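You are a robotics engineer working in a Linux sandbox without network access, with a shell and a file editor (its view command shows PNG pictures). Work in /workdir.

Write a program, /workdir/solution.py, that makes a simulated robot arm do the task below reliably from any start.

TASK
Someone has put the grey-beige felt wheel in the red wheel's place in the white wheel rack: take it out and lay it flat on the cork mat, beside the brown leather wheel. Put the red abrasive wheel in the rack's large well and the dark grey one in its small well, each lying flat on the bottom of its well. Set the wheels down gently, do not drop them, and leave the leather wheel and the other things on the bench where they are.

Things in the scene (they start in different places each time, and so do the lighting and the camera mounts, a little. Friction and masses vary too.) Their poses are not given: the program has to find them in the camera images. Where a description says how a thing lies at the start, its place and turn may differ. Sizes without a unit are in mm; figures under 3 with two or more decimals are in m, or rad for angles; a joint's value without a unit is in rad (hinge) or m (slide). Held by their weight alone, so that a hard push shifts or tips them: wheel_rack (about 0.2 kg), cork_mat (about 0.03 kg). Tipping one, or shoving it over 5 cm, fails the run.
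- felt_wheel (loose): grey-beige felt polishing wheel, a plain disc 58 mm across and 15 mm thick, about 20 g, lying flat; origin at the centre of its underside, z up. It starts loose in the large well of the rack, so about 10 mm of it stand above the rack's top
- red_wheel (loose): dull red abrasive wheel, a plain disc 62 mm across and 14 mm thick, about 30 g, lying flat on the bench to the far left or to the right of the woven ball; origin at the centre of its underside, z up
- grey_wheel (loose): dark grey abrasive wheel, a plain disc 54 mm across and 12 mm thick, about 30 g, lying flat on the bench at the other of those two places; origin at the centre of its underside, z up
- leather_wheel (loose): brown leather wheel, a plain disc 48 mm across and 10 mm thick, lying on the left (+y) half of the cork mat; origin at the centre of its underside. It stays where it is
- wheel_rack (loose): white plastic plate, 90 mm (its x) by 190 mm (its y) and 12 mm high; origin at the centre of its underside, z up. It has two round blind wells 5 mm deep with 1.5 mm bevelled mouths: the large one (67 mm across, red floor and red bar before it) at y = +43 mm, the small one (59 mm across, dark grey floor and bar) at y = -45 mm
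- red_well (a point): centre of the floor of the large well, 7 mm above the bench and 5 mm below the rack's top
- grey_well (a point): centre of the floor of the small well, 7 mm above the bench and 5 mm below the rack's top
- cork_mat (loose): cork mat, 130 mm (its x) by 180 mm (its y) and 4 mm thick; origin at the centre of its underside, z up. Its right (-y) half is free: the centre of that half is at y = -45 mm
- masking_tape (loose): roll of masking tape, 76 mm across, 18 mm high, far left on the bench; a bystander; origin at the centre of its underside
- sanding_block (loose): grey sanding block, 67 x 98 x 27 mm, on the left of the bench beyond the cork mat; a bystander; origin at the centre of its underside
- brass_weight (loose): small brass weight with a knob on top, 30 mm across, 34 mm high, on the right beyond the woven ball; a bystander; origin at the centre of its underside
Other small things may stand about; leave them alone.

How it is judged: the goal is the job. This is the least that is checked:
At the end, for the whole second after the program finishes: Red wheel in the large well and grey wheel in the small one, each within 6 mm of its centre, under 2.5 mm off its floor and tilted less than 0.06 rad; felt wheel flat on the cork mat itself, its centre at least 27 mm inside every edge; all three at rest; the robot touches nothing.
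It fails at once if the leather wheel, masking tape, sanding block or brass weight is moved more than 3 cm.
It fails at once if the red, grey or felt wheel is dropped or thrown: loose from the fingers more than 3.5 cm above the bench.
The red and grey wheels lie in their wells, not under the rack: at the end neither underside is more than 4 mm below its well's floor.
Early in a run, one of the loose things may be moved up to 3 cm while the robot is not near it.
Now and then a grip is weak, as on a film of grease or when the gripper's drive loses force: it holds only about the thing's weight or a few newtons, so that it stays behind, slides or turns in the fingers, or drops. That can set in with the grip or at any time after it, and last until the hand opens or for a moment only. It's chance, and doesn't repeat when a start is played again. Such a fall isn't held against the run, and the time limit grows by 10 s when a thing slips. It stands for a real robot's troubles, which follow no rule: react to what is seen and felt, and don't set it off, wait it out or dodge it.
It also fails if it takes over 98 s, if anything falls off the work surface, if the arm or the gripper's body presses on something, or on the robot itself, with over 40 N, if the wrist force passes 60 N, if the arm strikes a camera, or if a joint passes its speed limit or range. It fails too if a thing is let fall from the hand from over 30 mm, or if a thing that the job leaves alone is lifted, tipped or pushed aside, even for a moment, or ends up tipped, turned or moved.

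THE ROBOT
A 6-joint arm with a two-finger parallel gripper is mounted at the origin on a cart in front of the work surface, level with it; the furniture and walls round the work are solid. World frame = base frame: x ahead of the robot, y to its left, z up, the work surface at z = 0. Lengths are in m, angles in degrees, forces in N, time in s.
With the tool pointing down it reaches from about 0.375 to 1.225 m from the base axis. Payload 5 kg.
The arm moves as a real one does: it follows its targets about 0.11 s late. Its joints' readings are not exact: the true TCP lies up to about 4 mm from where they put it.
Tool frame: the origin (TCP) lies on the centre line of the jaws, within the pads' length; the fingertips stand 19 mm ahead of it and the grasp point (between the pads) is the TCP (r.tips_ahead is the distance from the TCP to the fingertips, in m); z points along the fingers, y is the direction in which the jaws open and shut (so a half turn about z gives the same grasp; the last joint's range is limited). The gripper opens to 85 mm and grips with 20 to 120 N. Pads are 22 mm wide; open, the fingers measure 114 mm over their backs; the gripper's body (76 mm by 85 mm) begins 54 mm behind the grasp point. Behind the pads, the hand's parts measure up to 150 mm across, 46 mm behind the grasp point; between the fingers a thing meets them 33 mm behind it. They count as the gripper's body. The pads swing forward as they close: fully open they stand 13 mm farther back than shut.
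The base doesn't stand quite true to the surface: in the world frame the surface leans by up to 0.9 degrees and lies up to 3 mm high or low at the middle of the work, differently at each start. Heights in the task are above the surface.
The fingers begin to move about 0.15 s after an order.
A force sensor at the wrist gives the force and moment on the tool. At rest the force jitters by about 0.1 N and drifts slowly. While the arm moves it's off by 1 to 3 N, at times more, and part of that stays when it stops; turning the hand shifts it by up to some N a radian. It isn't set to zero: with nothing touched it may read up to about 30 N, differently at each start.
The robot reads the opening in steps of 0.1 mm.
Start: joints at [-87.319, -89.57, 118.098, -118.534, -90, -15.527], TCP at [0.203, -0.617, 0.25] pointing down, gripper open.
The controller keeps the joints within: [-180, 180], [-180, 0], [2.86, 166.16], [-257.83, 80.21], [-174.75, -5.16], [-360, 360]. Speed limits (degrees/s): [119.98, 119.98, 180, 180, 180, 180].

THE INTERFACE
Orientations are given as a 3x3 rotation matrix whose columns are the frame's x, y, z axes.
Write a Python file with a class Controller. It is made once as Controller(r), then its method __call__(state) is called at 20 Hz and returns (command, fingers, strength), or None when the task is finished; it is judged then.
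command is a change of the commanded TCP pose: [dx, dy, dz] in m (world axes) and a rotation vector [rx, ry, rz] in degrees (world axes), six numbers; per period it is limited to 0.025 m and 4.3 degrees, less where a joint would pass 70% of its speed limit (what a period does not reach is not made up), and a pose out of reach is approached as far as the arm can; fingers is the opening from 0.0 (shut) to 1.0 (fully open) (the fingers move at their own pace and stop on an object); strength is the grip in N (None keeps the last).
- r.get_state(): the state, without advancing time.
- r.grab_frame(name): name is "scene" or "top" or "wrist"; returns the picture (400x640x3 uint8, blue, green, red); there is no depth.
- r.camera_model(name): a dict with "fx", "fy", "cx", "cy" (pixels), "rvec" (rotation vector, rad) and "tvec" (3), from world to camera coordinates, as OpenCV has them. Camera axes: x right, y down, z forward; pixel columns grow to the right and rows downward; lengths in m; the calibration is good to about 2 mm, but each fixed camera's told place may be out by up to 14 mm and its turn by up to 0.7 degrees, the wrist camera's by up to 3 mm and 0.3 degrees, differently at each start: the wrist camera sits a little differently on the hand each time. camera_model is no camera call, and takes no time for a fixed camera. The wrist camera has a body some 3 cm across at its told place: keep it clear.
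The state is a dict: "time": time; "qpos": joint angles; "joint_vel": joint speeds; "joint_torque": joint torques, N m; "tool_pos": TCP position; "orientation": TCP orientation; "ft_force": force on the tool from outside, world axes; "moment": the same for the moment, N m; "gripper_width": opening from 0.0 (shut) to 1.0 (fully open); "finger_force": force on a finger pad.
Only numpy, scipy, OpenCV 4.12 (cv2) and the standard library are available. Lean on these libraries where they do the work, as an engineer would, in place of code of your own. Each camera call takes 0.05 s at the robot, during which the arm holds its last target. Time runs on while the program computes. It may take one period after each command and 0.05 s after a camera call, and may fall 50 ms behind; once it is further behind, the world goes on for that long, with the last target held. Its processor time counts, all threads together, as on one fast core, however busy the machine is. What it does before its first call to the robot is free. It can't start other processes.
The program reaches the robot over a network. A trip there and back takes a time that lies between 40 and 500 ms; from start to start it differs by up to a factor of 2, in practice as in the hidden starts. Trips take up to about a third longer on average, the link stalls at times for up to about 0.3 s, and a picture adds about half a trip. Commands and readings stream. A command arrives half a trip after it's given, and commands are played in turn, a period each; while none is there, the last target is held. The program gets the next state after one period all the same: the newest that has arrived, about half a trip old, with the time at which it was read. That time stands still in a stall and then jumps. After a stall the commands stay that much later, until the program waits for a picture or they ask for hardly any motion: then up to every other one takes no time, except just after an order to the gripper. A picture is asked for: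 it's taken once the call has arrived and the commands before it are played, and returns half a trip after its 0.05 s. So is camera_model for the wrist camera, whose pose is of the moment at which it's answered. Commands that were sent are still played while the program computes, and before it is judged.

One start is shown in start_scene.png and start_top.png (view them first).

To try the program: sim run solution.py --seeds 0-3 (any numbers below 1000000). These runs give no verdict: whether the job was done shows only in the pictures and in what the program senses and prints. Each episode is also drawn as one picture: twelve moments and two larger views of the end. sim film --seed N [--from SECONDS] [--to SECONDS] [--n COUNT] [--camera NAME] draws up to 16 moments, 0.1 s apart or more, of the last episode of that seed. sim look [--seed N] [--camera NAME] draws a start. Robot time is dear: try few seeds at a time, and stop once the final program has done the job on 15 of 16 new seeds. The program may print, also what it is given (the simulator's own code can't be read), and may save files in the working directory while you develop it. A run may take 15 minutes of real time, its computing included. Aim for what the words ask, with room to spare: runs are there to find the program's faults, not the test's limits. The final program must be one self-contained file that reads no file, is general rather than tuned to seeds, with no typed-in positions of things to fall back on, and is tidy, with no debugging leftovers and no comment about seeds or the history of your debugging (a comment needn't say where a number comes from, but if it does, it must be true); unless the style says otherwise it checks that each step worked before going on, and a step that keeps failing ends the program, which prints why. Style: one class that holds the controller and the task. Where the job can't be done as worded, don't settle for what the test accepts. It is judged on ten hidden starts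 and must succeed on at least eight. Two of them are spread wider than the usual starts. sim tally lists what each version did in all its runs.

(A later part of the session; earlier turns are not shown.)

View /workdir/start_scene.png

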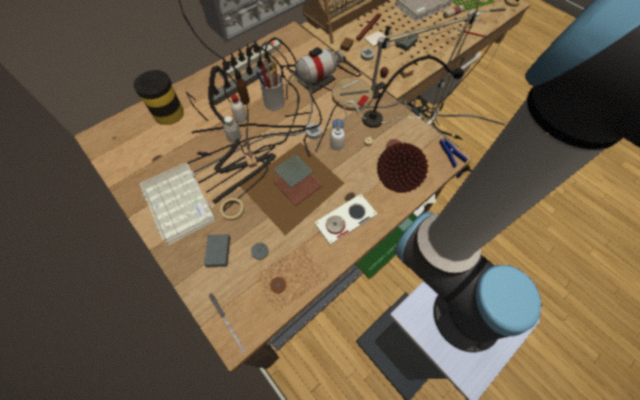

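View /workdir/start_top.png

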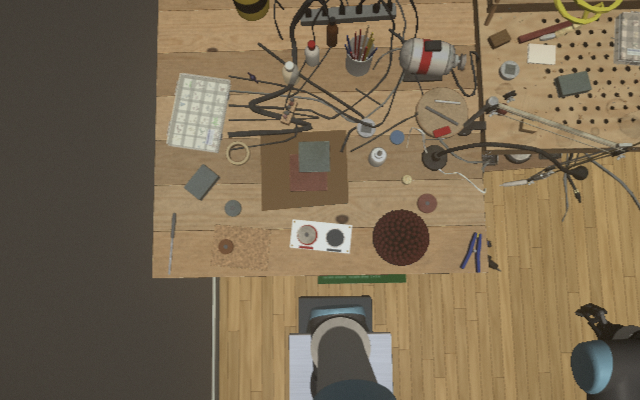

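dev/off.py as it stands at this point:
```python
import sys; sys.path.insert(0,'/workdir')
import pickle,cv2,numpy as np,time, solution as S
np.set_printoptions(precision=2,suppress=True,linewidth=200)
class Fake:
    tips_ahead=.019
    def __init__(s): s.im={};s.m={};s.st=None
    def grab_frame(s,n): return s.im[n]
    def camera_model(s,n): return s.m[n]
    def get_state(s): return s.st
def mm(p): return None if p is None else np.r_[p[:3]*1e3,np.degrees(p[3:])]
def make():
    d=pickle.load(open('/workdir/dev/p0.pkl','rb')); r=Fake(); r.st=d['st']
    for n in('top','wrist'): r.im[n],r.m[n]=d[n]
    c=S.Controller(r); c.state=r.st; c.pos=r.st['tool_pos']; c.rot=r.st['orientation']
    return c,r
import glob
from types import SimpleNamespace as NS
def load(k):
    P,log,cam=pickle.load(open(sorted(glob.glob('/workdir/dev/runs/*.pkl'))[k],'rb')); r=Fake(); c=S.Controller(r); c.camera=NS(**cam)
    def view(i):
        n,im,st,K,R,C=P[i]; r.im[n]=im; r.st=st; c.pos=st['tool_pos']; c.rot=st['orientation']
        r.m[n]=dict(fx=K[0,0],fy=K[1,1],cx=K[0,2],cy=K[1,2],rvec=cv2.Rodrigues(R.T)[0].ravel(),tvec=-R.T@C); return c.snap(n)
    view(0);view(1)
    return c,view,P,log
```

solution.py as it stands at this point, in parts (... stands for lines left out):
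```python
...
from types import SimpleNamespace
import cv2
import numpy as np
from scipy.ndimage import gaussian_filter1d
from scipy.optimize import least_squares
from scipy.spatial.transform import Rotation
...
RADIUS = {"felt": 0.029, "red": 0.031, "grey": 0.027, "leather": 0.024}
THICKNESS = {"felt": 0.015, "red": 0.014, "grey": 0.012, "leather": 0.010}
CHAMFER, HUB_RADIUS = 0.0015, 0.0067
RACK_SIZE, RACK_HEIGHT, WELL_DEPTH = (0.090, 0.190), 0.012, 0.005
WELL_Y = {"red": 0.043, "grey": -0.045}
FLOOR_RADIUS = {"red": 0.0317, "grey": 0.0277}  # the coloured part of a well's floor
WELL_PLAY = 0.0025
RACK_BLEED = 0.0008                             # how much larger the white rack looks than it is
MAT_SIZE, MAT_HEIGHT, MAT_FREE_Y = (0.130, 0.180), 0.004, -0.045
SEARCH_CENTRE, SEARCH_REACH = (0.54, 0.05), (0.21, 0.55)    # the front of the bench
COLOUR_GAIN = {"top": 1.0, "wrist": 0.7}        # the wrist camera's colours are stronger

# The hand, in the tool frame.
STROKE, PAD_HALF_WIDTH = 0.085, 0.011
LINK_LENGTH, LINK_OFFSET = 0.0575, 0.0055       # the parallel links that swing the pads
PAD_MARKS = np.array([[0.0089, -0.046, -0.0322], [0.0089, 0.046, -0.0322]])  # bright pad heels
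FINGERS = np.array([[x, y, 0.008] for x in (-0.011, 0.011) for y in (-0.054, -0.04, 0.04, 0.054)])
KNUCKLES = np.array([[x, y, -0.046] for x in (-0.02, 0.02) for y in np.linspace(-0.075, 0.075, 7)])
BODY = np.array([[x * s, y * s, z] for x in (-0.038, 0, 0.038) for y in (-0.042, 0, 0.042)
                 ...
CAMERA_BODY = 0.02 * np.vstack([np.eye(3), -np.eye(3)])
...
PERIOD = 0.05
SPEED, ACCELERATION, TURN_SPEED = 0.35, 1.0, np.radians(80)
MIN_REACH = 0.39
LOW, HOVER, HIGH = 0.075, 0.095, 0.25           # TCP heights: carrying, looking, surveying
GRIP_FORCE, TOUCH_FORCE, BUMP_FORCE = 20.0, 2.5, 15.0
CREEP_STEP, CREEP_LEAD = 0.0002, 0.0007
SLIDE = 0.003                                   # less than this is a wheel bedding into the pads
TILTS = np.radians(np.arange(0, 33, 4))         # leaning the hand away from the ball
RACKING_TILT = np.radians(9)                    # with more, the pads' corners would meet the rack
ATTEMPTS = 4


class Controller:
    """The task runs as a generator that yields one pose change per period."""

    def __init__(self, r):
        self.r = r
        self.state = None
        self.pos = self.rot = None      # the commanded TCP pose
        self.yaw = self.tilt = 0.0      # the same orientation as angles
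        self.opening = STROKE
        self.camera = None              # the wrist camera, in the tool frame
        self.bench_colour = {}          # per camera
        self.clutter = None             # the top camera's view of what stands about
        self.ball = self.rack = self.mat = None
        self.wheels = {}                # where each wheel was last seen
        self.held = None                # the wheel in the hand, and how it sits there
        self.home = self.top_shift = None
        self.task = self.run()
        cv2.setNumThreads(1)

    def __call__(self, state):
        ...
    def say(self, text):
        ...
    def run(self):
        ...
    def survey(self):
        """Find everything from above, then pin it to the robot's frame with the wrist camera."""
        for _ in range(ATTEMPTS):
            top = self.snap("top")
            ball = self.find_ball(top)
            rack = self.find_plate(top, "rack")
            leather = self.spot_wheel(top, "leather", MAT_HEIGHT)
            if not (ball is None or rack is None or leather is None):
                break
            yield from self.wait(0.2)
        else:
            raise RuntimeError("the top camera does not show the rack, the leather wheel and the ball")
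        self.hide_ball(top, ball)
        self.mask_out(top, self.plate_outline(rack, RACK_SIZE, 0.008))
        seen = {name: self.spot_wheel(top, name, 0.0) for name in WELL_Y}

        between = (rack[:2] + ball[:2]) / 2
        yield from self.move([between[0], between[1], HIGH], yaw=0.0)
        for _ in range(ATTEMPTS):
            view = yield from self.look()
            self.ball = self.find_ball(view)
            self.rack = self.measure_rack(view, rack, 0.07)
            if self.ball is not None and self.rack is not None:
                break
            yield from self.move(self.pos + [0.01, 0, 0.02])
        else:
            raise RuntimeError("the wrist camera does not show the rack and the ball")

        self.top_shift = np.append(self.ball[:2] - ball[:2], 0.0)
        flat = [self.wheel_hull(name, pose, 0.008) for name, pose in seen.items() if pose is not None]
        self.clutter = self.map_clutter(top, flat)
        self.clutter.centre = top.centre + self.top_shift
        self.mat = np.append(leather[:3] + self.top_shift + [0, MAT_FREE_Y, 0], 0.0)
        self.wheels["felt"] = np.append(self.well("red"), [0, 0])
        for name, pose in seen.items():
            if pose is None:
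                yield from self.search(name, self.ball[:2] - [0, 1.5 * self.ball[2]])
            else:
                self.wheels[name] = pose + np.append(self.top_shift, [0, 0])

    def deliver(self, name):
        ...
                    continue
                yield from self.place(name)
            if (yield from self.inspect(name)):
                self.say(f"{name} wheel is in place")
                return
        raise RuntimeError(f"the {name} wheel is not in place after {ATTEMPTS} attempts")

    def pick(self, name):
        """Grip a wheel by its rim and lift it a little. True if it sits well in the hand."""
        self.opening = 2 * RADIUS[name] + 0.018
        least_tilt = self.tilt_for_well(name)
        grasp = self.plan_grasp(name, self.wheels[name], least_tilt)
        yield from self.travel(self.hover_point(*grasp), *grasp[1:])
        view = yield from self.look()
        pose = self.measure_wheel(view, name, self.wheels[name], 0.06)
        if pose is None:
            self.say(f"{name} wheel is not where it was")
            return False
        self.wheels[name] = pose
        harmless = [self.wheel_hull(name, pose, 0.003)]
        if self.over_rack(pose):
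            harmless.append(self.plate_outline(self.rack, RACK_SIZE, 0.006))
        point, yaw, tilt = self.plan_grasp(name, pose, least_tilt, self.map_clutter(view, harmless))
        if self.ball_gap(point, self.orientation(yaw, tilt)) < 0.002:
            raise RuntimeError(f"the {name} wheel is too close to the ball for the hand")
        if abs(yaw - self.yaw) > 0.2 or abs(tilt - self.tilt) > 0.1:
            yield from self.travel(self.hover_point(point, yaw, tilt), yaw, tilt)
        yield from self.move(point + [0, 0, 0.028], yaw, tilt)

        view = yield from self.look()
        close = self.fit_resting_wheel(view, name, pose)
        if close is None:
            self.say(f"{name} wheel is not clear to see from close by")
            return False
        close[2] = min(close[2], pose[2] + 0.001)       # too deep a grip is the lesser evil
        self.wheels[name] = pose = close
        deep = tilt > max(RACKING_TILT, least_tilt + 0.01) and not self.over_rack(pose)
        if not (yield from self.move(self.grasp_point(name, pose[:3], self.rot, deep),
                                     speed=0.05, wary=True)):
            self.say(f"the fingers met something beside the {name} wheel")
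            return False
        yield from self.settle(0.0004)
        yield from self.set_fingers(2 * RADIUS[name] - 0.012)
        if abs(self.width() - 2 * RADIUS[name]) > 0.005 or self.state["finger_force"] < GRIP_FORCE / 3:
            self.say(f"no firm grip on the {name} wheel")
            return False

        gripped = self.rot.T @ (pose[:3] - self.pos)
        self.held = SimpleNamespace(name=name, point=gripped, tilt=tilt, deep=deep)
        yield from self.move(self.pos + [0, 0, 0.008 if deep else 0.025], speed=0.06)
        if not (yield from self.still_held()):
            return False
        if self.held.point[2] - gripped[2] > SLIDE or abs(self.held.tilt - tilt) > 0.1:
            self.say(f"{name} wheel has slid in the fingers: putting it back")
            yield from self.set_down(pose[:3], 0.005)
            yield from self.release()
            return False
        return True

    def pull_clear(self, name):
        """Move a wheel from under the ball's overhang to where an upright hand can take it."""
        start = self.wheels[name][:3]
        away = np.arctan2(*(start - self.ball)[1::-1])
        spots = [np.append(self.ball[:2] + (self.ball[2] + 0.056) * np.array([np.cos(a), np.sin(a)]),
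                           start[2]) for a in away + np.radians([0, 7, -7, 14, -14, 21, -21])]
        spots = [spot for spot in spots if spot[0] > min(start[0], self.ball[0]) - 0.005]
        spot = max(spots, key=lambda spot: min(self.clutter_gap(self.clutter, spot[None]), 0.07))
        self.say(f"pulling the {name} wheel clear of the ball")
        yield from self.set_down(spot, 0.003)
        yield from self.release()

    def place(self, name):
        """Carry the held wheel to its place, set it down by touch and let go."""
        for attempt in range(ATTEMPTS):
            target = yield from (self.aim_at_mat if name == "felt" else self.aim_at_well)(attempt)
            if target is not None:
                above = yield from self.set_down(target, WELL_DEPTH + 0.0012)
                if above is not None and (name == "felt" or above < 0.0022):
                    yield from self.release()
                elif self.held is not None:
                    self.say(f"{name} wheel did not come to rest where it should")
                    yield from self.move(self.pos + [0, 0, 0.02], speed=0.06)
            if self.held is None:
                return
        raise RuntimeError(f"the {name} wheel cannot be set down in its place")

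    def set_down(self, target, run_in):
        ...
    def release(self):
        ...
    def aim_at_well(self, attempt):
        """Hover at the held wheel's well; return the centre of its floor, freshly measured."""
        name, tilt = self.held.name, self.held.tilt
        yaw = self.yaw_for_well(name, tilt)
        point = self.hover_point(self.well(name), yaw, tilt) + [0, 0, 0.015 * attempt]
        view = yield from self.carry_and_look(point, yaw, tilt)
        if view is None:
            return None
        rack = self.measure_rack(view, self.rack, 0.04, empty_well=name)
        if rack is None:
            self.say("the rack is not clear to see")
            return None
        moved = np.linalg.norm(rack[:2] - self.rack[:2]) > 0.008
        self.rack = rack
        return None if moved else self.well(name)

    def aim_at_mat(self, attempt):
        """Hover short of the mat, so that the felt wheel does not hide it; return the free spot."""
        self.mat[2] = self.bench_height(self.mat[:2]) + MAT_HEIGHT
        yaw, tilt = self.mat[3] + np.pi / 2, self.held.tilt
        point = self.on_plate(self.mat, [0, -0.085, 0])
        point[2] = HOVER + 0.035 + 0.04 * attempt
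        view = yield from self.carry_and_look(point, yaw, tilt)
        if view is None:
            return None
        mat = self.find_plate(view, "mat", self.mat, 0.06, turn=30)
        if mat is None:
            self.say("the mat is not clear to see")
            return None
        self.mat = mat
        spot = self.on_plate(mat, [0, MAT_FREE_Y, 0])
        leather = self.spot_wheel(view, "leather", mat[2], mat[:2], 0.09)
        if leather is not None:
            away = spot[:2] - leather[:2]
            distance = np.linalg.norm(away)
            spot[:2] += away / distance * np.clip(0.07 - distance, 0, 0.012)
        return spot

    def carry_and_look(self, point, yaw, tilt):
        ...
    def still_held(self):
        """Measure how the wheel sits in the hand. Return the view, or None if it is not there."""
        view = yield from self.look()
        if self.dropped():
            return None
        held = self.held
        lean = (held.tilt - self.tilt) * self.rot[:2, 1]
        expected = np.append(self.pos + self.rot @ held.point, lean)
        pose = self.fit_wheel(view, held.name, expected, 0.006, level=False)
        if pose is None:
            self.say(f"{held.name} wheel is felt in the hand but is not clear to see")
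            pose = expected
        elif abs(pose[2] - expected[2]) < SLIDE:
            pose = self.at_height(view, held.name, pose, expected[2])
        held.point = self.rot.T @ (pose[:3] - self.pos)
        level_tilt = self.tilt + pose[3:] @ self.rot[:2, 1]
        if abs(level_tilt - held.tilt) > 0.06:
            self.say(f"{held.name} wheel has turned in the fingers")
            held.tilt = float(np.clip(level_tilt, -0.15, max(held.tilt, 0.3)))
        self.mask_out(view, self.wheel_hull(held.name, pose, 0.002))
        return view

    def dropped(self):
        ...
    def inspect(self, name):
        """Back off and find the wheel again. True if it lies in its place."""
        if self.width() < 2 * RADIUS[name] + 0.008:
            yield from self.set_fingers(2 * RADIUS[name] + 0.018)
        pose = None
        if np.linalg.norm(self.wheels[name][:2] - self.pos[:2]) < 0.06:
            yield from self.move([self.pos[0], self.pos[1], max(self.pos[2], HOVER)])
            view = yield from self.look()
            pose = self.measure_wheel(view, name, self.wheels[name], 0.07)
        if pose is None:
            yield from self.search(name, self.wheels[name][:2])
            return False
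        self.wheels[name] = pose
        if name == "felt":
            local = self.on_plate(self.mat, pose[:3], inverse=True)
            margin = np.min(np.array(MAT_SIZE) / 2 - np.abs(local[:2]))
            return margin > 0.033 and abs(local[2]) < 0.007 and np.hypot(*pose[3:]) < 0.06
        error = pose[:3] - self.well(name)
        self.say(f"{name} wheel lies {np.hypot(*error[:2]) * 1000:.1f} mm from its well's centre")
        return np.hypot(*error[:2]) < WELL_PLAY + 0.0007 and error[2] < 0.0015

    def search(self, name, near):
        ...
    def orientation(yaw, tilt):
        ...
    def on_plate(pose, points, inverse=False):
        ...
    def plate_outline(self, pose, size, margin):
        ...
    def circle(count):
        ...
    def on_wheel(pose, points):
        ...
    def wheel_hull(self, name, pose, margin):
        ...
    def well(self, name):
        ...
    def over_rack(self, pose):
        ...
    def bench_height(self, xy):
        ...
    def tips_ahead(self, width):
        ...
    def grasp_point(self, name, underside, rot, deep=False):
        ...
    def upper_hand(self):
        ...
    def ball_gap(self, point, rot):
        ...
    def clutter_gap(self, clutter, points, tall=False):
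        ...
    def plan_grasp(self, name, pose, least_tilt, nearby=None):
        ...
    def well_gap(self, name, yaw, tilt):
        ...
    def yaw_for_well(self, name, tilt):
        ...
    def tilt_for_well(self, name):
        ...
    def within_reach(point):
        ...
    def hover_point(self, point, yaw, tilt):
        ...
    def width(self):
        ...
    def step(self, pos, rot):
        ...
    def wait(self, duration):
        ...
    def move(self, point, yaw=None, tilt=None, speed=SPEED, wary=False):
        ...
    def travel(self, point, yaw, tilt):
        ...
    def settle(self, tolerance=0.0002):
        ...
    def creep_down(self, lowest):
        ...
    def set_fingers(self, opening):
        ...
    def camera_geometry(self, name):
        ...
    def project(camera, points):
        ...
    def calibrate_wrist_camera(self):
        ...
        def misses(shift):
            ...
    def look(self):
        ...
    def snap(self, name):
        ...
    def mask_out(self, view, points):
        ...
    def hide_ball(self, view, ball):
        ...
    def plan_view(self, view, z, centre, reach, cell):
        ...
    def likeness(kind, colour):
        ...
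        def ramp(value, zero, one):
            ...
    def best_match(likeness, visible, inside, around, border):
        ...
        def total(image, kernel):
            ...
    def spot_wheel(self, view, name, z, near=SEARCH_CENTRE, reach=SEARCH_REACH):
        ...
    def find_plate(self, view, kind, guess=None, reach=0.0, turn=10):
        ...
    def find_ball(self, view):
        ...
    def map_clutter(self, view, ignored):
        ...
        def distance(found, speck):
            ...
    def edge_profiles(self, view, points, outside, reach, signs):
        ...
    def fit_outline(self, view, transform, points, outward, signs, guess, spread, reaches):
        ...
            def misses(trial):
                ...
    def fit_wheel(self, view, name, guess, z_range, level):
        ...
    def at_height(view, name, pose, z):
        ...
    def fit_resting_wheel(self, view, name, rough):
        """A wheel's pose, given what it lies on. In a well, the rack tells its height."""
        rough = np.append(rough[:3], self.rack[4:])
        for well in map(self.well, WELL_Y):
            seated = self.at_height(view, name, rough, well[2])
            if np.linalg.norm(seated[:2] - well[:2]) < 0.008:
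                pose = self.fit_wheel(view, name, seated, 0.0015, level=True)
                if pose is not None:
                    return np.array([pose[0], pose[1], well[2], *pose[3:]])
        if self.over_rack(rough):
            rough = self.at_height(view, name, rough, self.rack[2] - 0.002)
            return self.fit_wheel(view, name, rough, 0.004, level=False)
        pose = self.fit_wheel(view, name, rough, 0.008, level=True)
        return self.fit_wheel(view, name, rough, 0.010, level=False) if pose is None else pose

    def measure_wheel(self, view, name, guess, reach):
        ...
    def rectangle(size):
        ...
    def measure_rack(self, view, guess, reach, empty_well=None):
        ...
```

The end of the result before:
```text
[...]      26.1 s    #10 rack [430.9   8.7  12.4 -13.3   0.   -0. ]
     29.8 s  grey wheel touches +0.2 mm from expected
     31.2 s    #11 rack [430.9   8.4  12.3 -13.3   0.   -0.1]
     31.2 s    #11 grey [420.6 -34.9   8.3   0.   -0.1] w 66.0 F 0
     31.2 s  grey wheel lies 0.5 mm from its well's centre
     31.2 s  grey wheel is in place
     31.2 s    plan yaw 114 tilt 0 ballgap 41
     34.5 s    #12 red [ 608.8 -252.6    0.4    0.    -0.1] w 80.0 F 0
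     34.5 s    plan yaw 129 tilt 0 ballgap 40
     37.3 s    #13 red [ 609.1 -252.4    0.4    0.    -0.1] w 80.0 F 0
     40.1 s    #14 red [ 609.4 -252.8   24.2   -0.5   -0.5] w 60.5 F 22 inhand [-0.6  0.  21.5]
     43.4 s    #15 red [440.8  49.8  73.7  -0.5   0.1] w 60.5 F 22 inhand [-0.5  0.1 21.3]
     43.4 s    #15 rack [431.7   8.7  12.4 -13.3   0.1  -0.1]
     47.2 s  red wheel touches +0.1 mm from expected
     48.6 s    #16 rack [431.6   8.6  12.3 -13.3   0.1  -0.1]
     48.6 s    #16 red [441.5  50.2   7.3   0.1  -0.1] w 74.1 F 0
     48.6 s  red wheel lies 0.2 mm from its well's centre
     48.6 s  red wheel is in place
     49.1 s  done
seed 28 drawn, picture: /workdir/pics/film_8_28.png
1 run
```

```bash
cd /workdir; python3 - <<'E'
s=open('solution.py').read()
def R(a,b):
    global s
    assert s.count(a)==1,(s.count(a),a)
    s=s.replace(a,b)
R("""                pose = self.fit_wheel(view, name, seated, 0.0015, level=True)
                if pose is not None:
                    return np.array([pose[0], pose[1], well[2], *pose[3:]])
""","""                pose = self.fit_wheel(view, name, seated, 0.00002, level=True)
                if pose is not None:
                    return pose
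""")
R("""                above = yield from self.set_down(target, WELL_DEPTH + 0.0012)
""","""                doubt = BENCH_LEAN * np.linalg.norm(target - self.rack[:3])
                run_in = 0.003 + doubt if name == "felt" else WELL_DEPTH + 0.0012
                above = yield from self.set_down(target, run_in)
""")
R("SEARCH_CENTRE, SEARCH_REACH =","BENCH_LEAN = np.radians(0.9)\nSEARCH_CENTRE, SEARCH_REACH =")
R("abs(local[2]) < 0.007","abs(local[2]) < 0.008")
open('solution.py','w').write(s)
E
cd dev; cat > t_w.py <<'E'
from off import *
for k,L in((0,[(5,'felt'),(19,'red'),(20,'red'),(24,'red'),(25,'red'),(26,'red'),(29,'red')]),(1,[(2,'felt'),(3,'felt'),(9,'felt'),(13,'felt'),(14,'felt')]),(2,[(2,'felt'),(24,'red'),(29,'grey')]),(4,[(2,'felt'),(15,'red'),(23,'grey')]),(5,[(2,'felt'),(11,'grey'),(16,'red')])):
    c,view,P,log=load(k)
    for i,n in L:
        v=view(i); w='grey' if n=='grey' else 'red'; p=c.r.st['tool_pos']; yaw=np.arctan2(c.rot[1,0],c.rot[0,0])-np.pi/2
        if k==0: c.rack=np.array([.363,.158,.013,.18,0,0])
        else: c.rack=np.r_[p[:2]-S.WELL_Y[w]*np.array([-np.sin(yaw),np.cos(yaw)]),.012,yaw,0,0]
        q=c.measure_wheel(v,n,np.r_[p[:2],.007,0,0],.06); print(k,i,n,(q[:3]-c.well(w))*1e3)
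E
python3 t_w.py
```

View /workdir/pics/film_7_7.png

```text
0 5 felt [-4.33 -0.66 -0.02]
0 19 red [0.02 1.08 0.02]
0 20 red [0.02 1.04 0.02]
0 24 red [-0.    0.38  0.02]
0 25 red [-0.02  0.38  0.02]
0 26 red [-0.32  0.49  0.01]
0 29 red [0.04 0.65 0.02]
1 2 felt [-0.55  1.84  0.02]
1 3 felt [-0.52  2.    0.01]
1 9 felt [-0.28  2.87 -0.02]
1 13 felt [-0.06  3.27  0.01]
1 14 felt [-0.05  3.27 -0.  ]
2 2 felt [-1.65 -0.02  0.01]
2 24 red [ 0.06  0.47 -0.  ]
2 29 grey [-0.01  0.96  0.02]
4 2 felt [-0.57  1.9   0.02]
4 15 red [ 0.04 -0.37 -0.02]
4 23 grey [-0.27 -0.14  0.02]
5 2 felt [-1.9  -0.09  0.02]
5 11 grey [-0.18  0.14 -0.02]
5 16 red [-0.06 -0.19  0.02]
```

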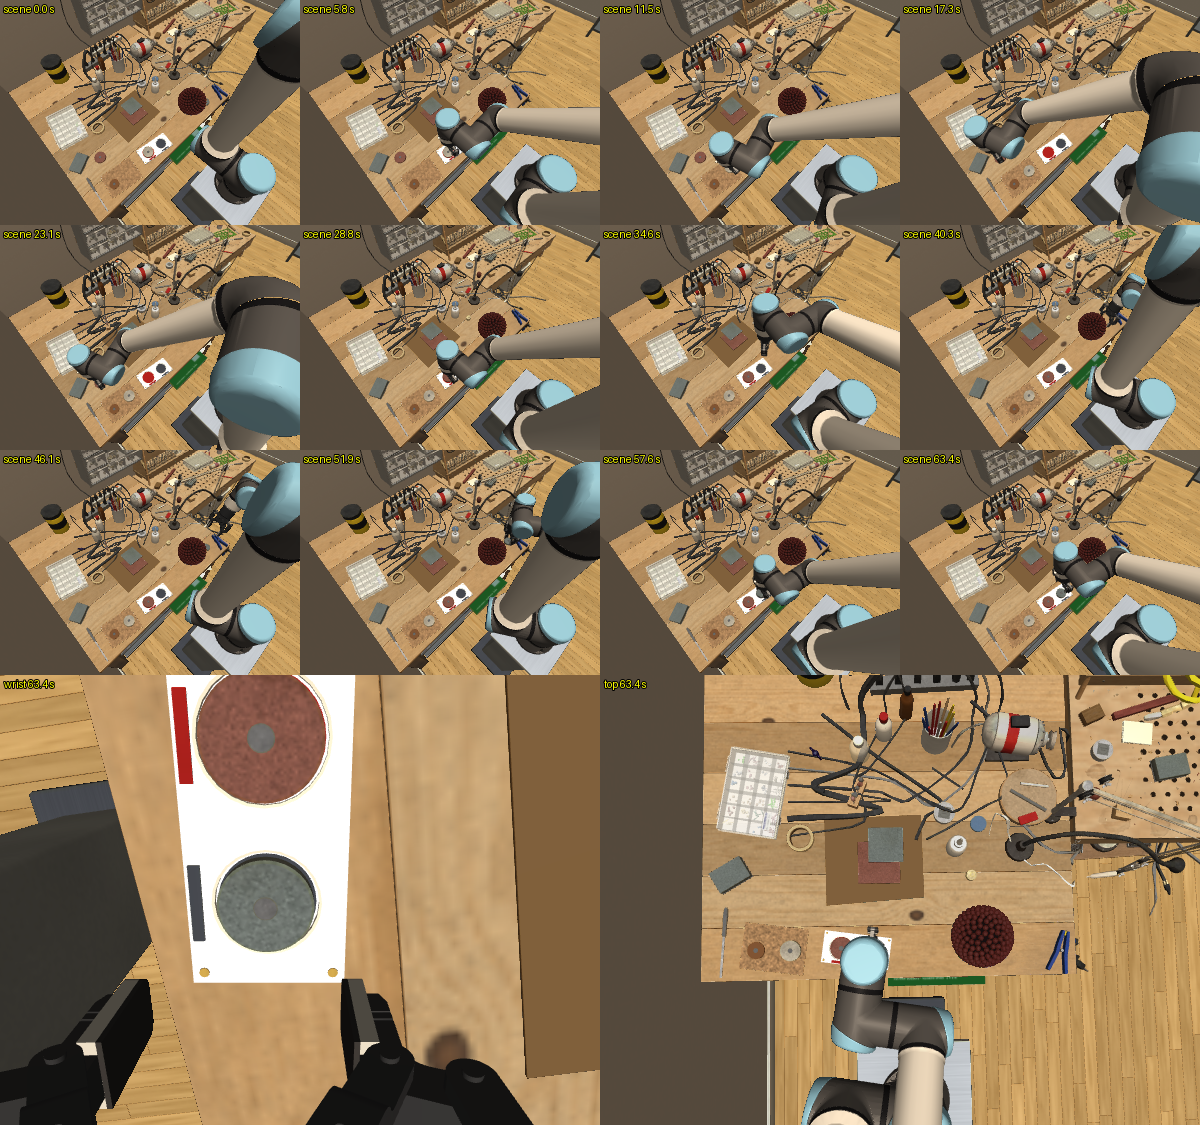

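```bash
cd /workdir; python3 - <<'E'
s=open('solution.py').read()
def R(a,b):
    global s
    assert s.count(a)==1,(s.count(a),a)
    s=s.replace(a,b)
R("ATTEMPTS = 4","ATTEMPTS = 5")
R("WELL_PLAY + 0.0007 and","WELL_PLAY and")
R("""        self.mat = mat
        spot""","""        moved = np.linalg.norm(mat[:2] - self.mat[:2]) > 0.025 or abs(mat[3] - self.mat[3]) > 0.35
        self.mat = mat
        if moved:
            return None
        spot""")
R("""        if name == "felt":
            local =""","""        if name == "felt":
            self.mask_out(view, self.wheel_hull(name, pose, 0.002))
            mat = self.find_plate(view, "mat", self.mat, 0.03)
            self.mat = self.mat if mat is None else mat
            local =""")
R("""        spots = [spot for spot in spots if spot[0] > min(start[0], self.ball[0]) - 0.005]
        spot = max(spots, key=lambda spot: min(self.clutter_gap(self.clutter, spot[None]), 0.07))
""","""        nearest = min(start[0], self.ball[0]) - 0.005       # no closer to the bench's front edge
        spot = max(spots, key=lambda spot: (spot[0] > nearest,
                                            min(self.clutter_gap(self.clutter, spot[None]), 0.07)))
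""")
R("yield from self.move([between[0], between[1], HIGH], yaw=0.0)","yield from self.move(self.within_reach([between[0], between[1], HIGH]), yaw=0.0)")
R("abs(level_tilt - held.tilt) > 0.06","abs(level_tilt - held.tilt) > 0.07")
R("point[2] = HOVER + 0.035 + 0.04 * attempt","point[2] = HOVER + 0.035 + 0.02 * attempt")
open('solution.py','w').write(s)
E
cat > dev/inj1.txt <<'E'
_B2=Controller
class Controller(_B2):
    n={}
    def survey(s):
        yield from super().survey()
        left=max(WELL_Y,key=lambda n:s.wheels[n][1]); s.wheels[left][:2]+=[0.0,-0.14]; s.left=left
    def aim_at_well(s,a):
        t=yield from super().aim_at_well(a)
        if t is None: return t
        k=s.n[s.held.name]=s.n.get(s.held.name,0)+1
        if k==1 and s.held.name==s.left: return t+[0.0,0.007,0]
        if k==1: return t+[0.003,0.0055,0.004]
        return t
E
cat > dev/inj2.txt <<'E'
_B2=Controller
class Controller(_B2):
    n={}
    def survey(s):
        yield from super().survey()
        s.wheels['grey'][:2]=[0.6,0.1 if s.wheels['grey'][1]<0 else -0.05]; s.mat[:2]+=[0.02,0.04]
    def aim_at_well(s,a):
        t=yield from super().aim_at_well(a)
        if t is None: return t
        k=s.n[s.held.name]=s.n.get(s.held.name,0)+1
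        if k==1 and s.held.name=='red': return t+[0.0,-0.007,0.004]
        return t
E
cat solution.py dev/wrap.txt dev/inj1.txt > dev/run.py; sim run dev/run.py --seeds 41 | grep -v plan;  cat solution.py dev/wrap.txt dev/inj2.txt > dev/run.py; sim run dev/run.py --seeds 23 | grep -v plan
```

```text
seed 41: ran (60.03 s, 1.8 s of it while the program computed)
  peaks (forces smoothed over 0.04 s; joint_speed as a share of its limit): {'wrist_N': 12.83, 'joint_speed': 0.44}
  printed:
      3.7 s    #1 rack [448.5  21.1  13.8   9.5  -1.1   0. ]
      6.0 s    #2 rack [452.9  20.5  12.9   9.4  -1.1   0. ]
      6.0 s    #2 felt [447.3  62.7   7.1  -1.1   0. ] w 76.0 F 0
      7.0 s    #3 felt [447.3  63.1   7.1  -1.1   0. ] w 76.0 F 0
      9.7 s    #4 felt [447.4  62.6  30.5  -2.1  -0. ] w 55.3 F 21 inhand [-0.5 -0.  22.9]
     11.6 s    #5 felt [492.6 277.5 107.2  -2.1   0.2] w 55.3 F 21 inhand [-0.4  0.1 22.8]
     11.6 s    #5 mat [516.6 358.9  -1.8  14. ]
     15.5 s  felt wheel touches +2.6 mm from expected
     17.0 s    #6 felt [527.5 314.1  -0.3  -1.1   0. ] w 70.0 F 0
     17.0 s    #6 mat [516.6 360.9  -1.8  14. ]
     17.0 s  felt wheel is in place
     18.6 s  grey wheel is not where it was
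     19.1 s    #8 grey None w 71.9 F 0
     19.1 s    #8 grey None w 71.9 F 0
     19.1 s  searching for the grey wheel
     20.8 s    #9 grey [655.7 293.6  -4.2  -1.1   0. ] w 71.9 F 0
     23.1 s    #10 grey [657.3 296.7  -3.7  -1.1   0. ] w 71.9 F 0
     24.0 s    #11 grey [657.1 297.   -3.6  -1.1   0. ] w 71.9 F 0
     26.8 s    #12 grey [657.5 296.6  19.6  -1.8  -1.4] w 52.4 F 21 inhand [-0.6 -0.1 22.8]
     29.3 s    #13 grey [460.2 -24.5  72.4  -2.    0.7] w 52.4 F 21 inhand [-0.5 -0.1 22.6]
     29.3 s    #13 rack [452.3  20.4  12.4   9.4  -1.2   0. ]
     31.3 s  grey wheel touches +4.8 mm from expected
     31.3 s  grey wheel did not come to rest where it should
     33.0 s    #14 grey [459.6 -24.7  87.2  -2.1   0.7] w 52.4 F 21 inhand [-0.6 -0.2 22.8]
     33.0 s    #14 rack [452.2  20.3  12.5   9.4  -1.2   0. ]
     36.8 s  grey wheel touches +0.3 mm from expected
     38.4 s    #15 rack [452.5  20.   12.3   9.5  -1.2   0. ]
     38.4 s    #15 grey [459.7 -25.    8.3  -1.2   0. ] w 66.0 F 0
     38.4 s  grey wheel lies 0.5 mm from its well's centre
     38.4 s  grey wheel is in place
     42.1 s    #16 red [ 546.1 -414.9    6.1   -1.2    0. ] w 80.0 F 0
     45.8 s    #17 red [ 547.4 -413.7    6.5   -1.2    0. ] w 80.0 F 0
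     48.5 s    #18 red [ 547.3 -412.9   30.     0.2    0.1] w 60.5 F 22 inhand [-0.8  0.2 21.9]
     53.2 s    #19 red [445.6  61.7  73.4   0.1  -0.2] w 60.5 F 22 inhand [-0.6  0.1 21.6]
     53.2 s    #19 rack [453.1  20.5  13.1   9.5  -1.2   0. ]
     56.8 s  red wheel touches +0.8 mm from expected
     58.2 s    #20 rack [453.1  20.3  13.    9.4  -1.2   0. ]
     58.2 s    #20 red [447.4  63.7   7.1  -1.2   0. ] w 74.1 F 0
     58.2 s  red wheel lies 1.7 mm from its well's centre
     58.2 s  red wheel is in place
     58.6 s  done
seed 41 drawn, picture: /workdir/pics/film_9_41.png
1 run
seed 23: ran (77.85 s, 2.89 s of it while the program computed)
  peaks (forces smoothed over 0.04 s; joint_speed as a share of its limit): {'wrist_N': 10.74, 'joint_speed': 0.54}
  printed:
      3.5 s    #1 rack [451.2  -0.6  14.1 -11.1  -0.7   0.1]
      5.5 s    #2 rack [455.    0.1  13.3 -11.1  -0.7   0.1]
      5.5 s    #2 felt [463.9  42.2   7.8  -0.7   0.1] w 76.0 F 0
      6.5 s    #3 felt [464.   42.5   7.8  -0.7   0.1] w 76.0 F 0
      9.4 s    #4 felt [464.1  42.3  31.8  -1.5   0.2] w 55.3 F 21 inhand [-0.2  0.1 22.3]
     11.4 s    #5 felt [442.5 274.  107.2  -0.9   1.4] w 55.3 F 21 inhand [-0.2 -0.4 22.8]
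     11.4 s    #5 mat [434.9 317.2   1.   -6. ]
     12.7 s    #6 felt [425.6 232.4 127.   -1.    1.4] w 55.3 F 21 inhand [-0.4 -0.4 23. ]
     12.7 s    #6 mat [434.9 311.2   1.5  -6. ]
     16.9 s  felt wheel touches +1.6 mm from expected
     18.5 s    #7 felt [430.2 264.8   0.1  -0.7   0.1] w 70.0 F 0
     18.5 s    #7 mat [432.9 311.2   1.5  -6. ]
     18.5 s  felt wheel is in place
     23.4 s    #8 red [568.9 379.9  -2.3  -0.7   0.1] w 80.0 F 0
     24.4 s    #9 red [568.7 379.8  -2.   -0.7   0.1] w 80.0 F 0
     27.1 s    #10 red [569.1 380.5  21.5   0.1  -0.6] w 60.5 F 22 inhand [-0.8 -0.  21.8]
     32.0 s    #11 red [462.8  41.5  73.1  -0.    1.1] w 60.5 F 22 inhand [-0.9 -0.3 21.9]
     32.0 s    #11 rack [455.    0.1  13.3 -11.1  -0.7   0.1]
     35.2 s  red wheel touches +1.6 mm from expected
     36.7 s    #12 rack [454.8  -0.3  13.2 -11.1  -0.7   0.1]
     36.7 s    #12 red None w 74.1 F 0
     36.7 s    #12 red [463.2  34.2  11.   -7.7  -0.1] w 74.1 F 0
     36.7 s  red wheel lies 7.6 mm from its well's centre
     37.7 s    #13 rack [454.9  -0.4  13.3 -11.1  -0.8   0.1]
     37.7 s    #13 red None w 80.0 F 0
     37.7 s    #13 red [463.2  34.2  11.   -7.8  -0.1] w 80.0 F 0
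     39.3 s    #14 red [463.7  34.5  10.9  -7.7  -0.3] w 80.0 F 0
     42.4 s    #15 red [463.8  34.6  35.2  -7.5  -0.5] w 60.5 F 22 inhand [ 0.2  0.1 21. ]
     42.4 s  red wheel has turned in the fingers
     42.4 s  red wheel has slid in the fingers: putting it back
     45.1 s  red wheel touches +1.6 mm from expected
     46.6 s    #16 rack [454.9  -1.3  13.1 -11.1  -0.8   0.1]
     46.6 s    #16 red None w 74.1 F 0
     46.6 s    #16 red [463.6  33.8  11.1  -8.4   0.3] w 74.1 F 0
     46.6 s  red wheel lies 7.1 mm from its well's centre
     47.9 s    #17 rack [454.8  -0.3  13.4 -11.1  -0.8   0.1]
     47.9 s    #17 red None w 80.0 F 0
     47.9 s    #17 red [463.4  33.7  11.1  -7.7  -0.4] w 80.0 F 0
     49.4 s    #18 red [463.9  33.9  11.   -7.8  -0.4] w 80.0 F 0
     52.3 s    #19 red [464.   34.1  35.3  -7.8  -0.5] w 60.5 F 22 inhand [ 0.2  0.1 21. ]
     52.3 s  red wheel has turned in the fingers
     52.3 s  red wheel has slid in the fingers: putting it back
     55.1 s  red wheel touches +1.5 mm from expected
     56.5 s    #20 rack [454.8  -1.3  13.1 -11.1  -0.8   0.1]
     56.5 s    #20 red None w 74.1 F 0
     56.5 s    #20 red [463.7  33.4  11.2  -8.2   0.2] w 74.1 F 0
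     56.5 s  red wheel lies 7.5 mm from its well's centre
     57.8 s    #21 rack [454.8  -0.4  13.3 -11.1  -0.8   0.1]
     57.8 s    #21 red [463.6  33.2  11.2  -8.   -0.5] w 80.0 F 0
     59.4 s    #22 red [464.1  33.4  11.1  -7.9  -0.5] w 80.0 F 0
     62.1 s    #23 red [464.3  33.6  35.3  -7.7  -0.9] w 60.5 F 22 inhand [ 0.2  0.2 21.1]
     62.1 s  red wheel has turned in the fingers
     62.1 s  red wheel has slid in the fingers: putting it back
     64.9 s  red wheel touches +1.6 mm from expected
     66.3 s    #24 rack [454.9  -1.3  13.1 -11.1  -0.8   0.1]
     66.3 s    #24 red None w 74.1 F 0
     66.3 s    #24 red [463.9  32.9  11.3  -8.4   0.1] w 74.1 F 0
     66.3 s  red wheel lies 8.0 mm from its well's centre
     67.6 s    #25 rack [454.8  -0.5  13.4 -11.1  -0.8   0.1]
     67.6 s    #25 red [463.7  32.7  11.2  -8.1  -0.6] w 80.0 F 0
     69.2 s    #26 red [464.2  33.   11.2  -8.   -0.4] w 80.0 F 0
     72.1 s    #27 red [464.4  33.1  35.3  -7.7  -1.1] w 60.5 F 22 inhand [ 0.2  0.2 21.2]
     72.1 s  red wheel has turned in the fingers
     72.1 s  red wheel has slid in the fingers: putting it back
     74.9 s  red wheel touches +1.5 mm from expected
     76.3 s    #28 rack [454.9  -1.3  13.1 -11.1  -0.8   0.1]
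     76.3 s    #28 red None w 74.1 F 0
     76.3 s    #28 red [463.8  32.5  11.3  -8.5   0.3] w 74.1 F 0
     76.3 s  red wheel lies 8.3 mm from its well's centre
     76.3 s  giving up: the red wheel is not in place after 5 attempts
seed 23 drawn, picture: /workdir/pics/film_10_23.png
1 run
```

```bash
cd /workdir; python3 - <<'E'
s=open('solution.py').read()
def R(a,b):
    global s
    assert s.count(a)==1,(s.count(a),a)
    s=s.replace(a,b)
R("""        for _ in range(ATTEMPTS):
            if (yield from self.pick(name)):""","""        for attempt in range(ATTEMPTS):
            if (yield from self.pick(name, fussy=attempt < 2)):""")
R("""    def pick(self, name):
        \"\"\"Grip a wheel by its rim and lift it a little. True if it sits well in the hand.\"\"\"""","""    def pick(self, name, fussy):
        \"\"\"Grip a wheel by its rim and lift it a little. True if it is held.

        If `fussy`, a wheel that slides or turns as it is lifted is put back to be taken anew.
        \"\"\"""")
R("""        self.held = SimpleNamespace(name=name, point=gripped, tilt=tilt, deep=deep)
""","""        level_tilt = tilt + (pose[3:] - self.rack[4:]) @ self.rot[:2, 1]
        self.held = SimpleNamespace(name=name, point=gripped, tilt=level_tilt, deep=deep)
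""")
R("if self.held.point[2] - gripped[2] > SLIDE or abs(self.held.tilt - tilt) > 0.1:","if fussy and (self.held.point[2] - gripped[2] > SLIDE or abs(self.held.tilt - level_tilt) > 0.15):")
R("""        name, tilt = self.held.name, self.held.tilt
        yaw = self.yaw_for_well(name, tilt)
""","""        name, tilt = self.held.name, self.held.tilt
        if self.well_gap(name, self.yaw_for_well(name, tilt), tilt) < 0.004:
            tilt = self.held.tilt = self.tilt_for_well(name)
        yaw = self.yaw_for_well(name, tilt)
""")
R("""        return None if moved else self.well(name)
""","""        self.held.tilt = self.held.tilt if self.well_gap(name, yaw, self.held.tilt) > 0.004 else tilt
        return None if moved else self.well(name)
""")
R("self.held = None                # the wheel in the hand, and how it sits there","self.held = None                # the wheel in the hand: its underside, the tilt that levels it")
open('solution.py','w').write(s)
E
cat solution.py dev/wrap.txt dev/inj2.txt > dev/run.py; sim run dev/run.py --seeds 12
```

```text
seed 12: ran (72.72 s, 2.41 s of it while the program computed)
  peaks (forces smoothed over 0.04 s; joint_speed as a share of its limit): {'wrist_N': 12.59, 'joint_speed': 0.53}
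  printed:
      3.6 s    #1 rack [441.9  -7.   12.4  -9.2  -0.   -0. ]
      3.6 s    plan yaw 81 tilt 0 ballgap 100
      5.7 s    #2 rack [444.2  -8.4  10.6  -9.3  -0.1   0. ]
      5.7 s    #2 felt [450.4  33.1   5.6  -0.1   0. ] w 76.0 F 0
      5.7 s    plan yaw 88 tilt 0 ballgap 99
      6.8 s    #3 felt [450.9  33.3   5.6  -0.1   0. ] w 76.0 F 0
      9.6 s    #4 felt [450.8  32.8  29.1  -1.7  -0.1] w 55.3 F 21 inhand [-0.5 -0.1 22.7]
     11.5 s    #5 felt [418.1 256.3 106.9  -1.5  -0.1] w 55.3 F 21 inhand [-0.6 -0.1 23.1]
     11.5 s    #5 mat [416.2 301.9   2.2   0. ]
     12.7 s    #6 felt [416.1 216.4 127.   -1.5  -0.1] w 55.3 F 21 inhand [-0.5 -0.1 23. ]
     12.7 s    #6 mat [416.2 301.9   2.3   0. ]
     18.1 s  felt wheel touches -1.4 mm from expected
     19.7 s    #7 felt [415.9 256.1   0.1  -0.1   0. ] w 70.0 F 0
     19.7 s    #7 mat [416.2 301.9   2.3   0. ]
     19.7 s  felt wheel is in place
     19.7 s    plan yaw 81 tilt 0 ballgap 373
     21.1 s    #8 red [587.6 306.   -2.8  -0.1   0. ] w 80.0 F 0
     21.1 s    plan yaw 81 tilt 0 ballgap 387
     22.2 s    #9 red [587.7 306.3  -2.7  -0.1   0. ] w 80.0 F 0
     24.9 s    #10 red [587.6 305.7  20.9  -1.6   0. ] w 60.5 F 22 inhand [-0.6 -0.1 21.8]
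     27.0 s    #11 red [451.   33.5  73.3  -1.6  -0. ] w 60.5 F 22 inhand [-0.6 -0.1 21.7]
     27.0 s    #11 rack [444.3  -8.5  10.8  -9.4  -0.1   0. ]
     30.8 s  red wheel touches +1.0 mm from expected
     32.3 s    #12 rack [444.2  -8.5  10.7  -9.4  -0.1   0. ]
     32.3 s    #12 red [450.2  26.8   5.6  -0.1   0. ] w 74.1 F 0
     32.3 s  red wheel lies 7.2 mm from its well's centre
     32.3 s    plan yaw 81 tilt 0 ballgap 92
     33.3 s    #13 rack [444.3  -8.6  11.1  -9.2  -0.6   0. ]
     33.3 s    #13 red [450.3  26.8   5.7  -0.6   0. ] w 80.0 F 0
     33.3 s    plan yaw 103 tilt 0 ballgap 86
     35.0 s    #14 red None w 80.0 F 0
     35.0 s    #14 red [452.   28.2   8.5  -7.1  -0.5] w 80.0 F 0
     37.8 s    #15 red [451.7  28.2  32.8  -7.6  -0.1] w 60.6 F 22 inhand [ 0.  -0.3 19.2]
     39.4 s    #16 red [451.3  36.   75.9  -0.8   1.3] w 60.6 F 22 inhand [-0.  -0.2 19.2]
     39.4 s    #16 rack [444.3  -8.5  11.   -9.2  -0.6   0. ]
     43.2 s  red wheel touches +0.3 mm from expected
     44.7 s    #17 rack [444.4  -8.6  10.8  -9.3  -0.6   0. ]
     44.7 s    #17 red [451.2  34.2   5.5  -0.6   0. ] w 74.1 F 0
     44.7 s  red wheel lies 0.4 mm from its well's centre
     44.7 s  red wheel is in place
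     44.7 s    plan yaw -2 tilt 0 ballgap 169
     46.8 s  grey wheel is not where it was
     47.4 s  searching for the grey wheel
     54.5 s    #22 grey [ 532.8 -314.2    2.2   -0.6    0. ] w 71.9 F 0
     54.5 s    plan yaw 103 tilt 0 ballgap 20
     58.4 s    #23 grey [ 533.5 -316.2    1.    -0.6    0. ] w 71.9 F 0
     58.4 s    plan yaw 103 tilt 0 ballgap 21
     59.3 s    #24 grey [ 533.7 -315.9    1.2   -0.6    0. ] w 71.9 F 0
     62.0 s    #25 grey [ 533.6 -316.6   25.    -1.7   -0.1] w 53.3 F 6 inhand [-0.6 -0.3 22.2]
     65.3 s    #26 grey [436.9 -53.7  72.9  -1.5   0.2] w 53.3 F 6 inhand [-0.6 -0.2 22.1]
     65.3 s    #26 rack [444.4  -8.5  10.9  -9.3  -0.6   0. ]
     69.2 s  grey wheel touches +0.1 mm from expected
     70.8 s    #27 rack [444.2  -9.   10.7  -9.3  -0.6   0. ]
     70.8 s    #27 grey [436.8 -53.2   6.2  -0.6   0. ] w 66.0 F 0
     70.8 s  grey wheel lies 0.3 mm from its well's centre
     70.8 s  grey wheel is in place
     71.3 s  done
seed 12 drawn, picture: /workdir/pics/film_11_12.png
1 run
```

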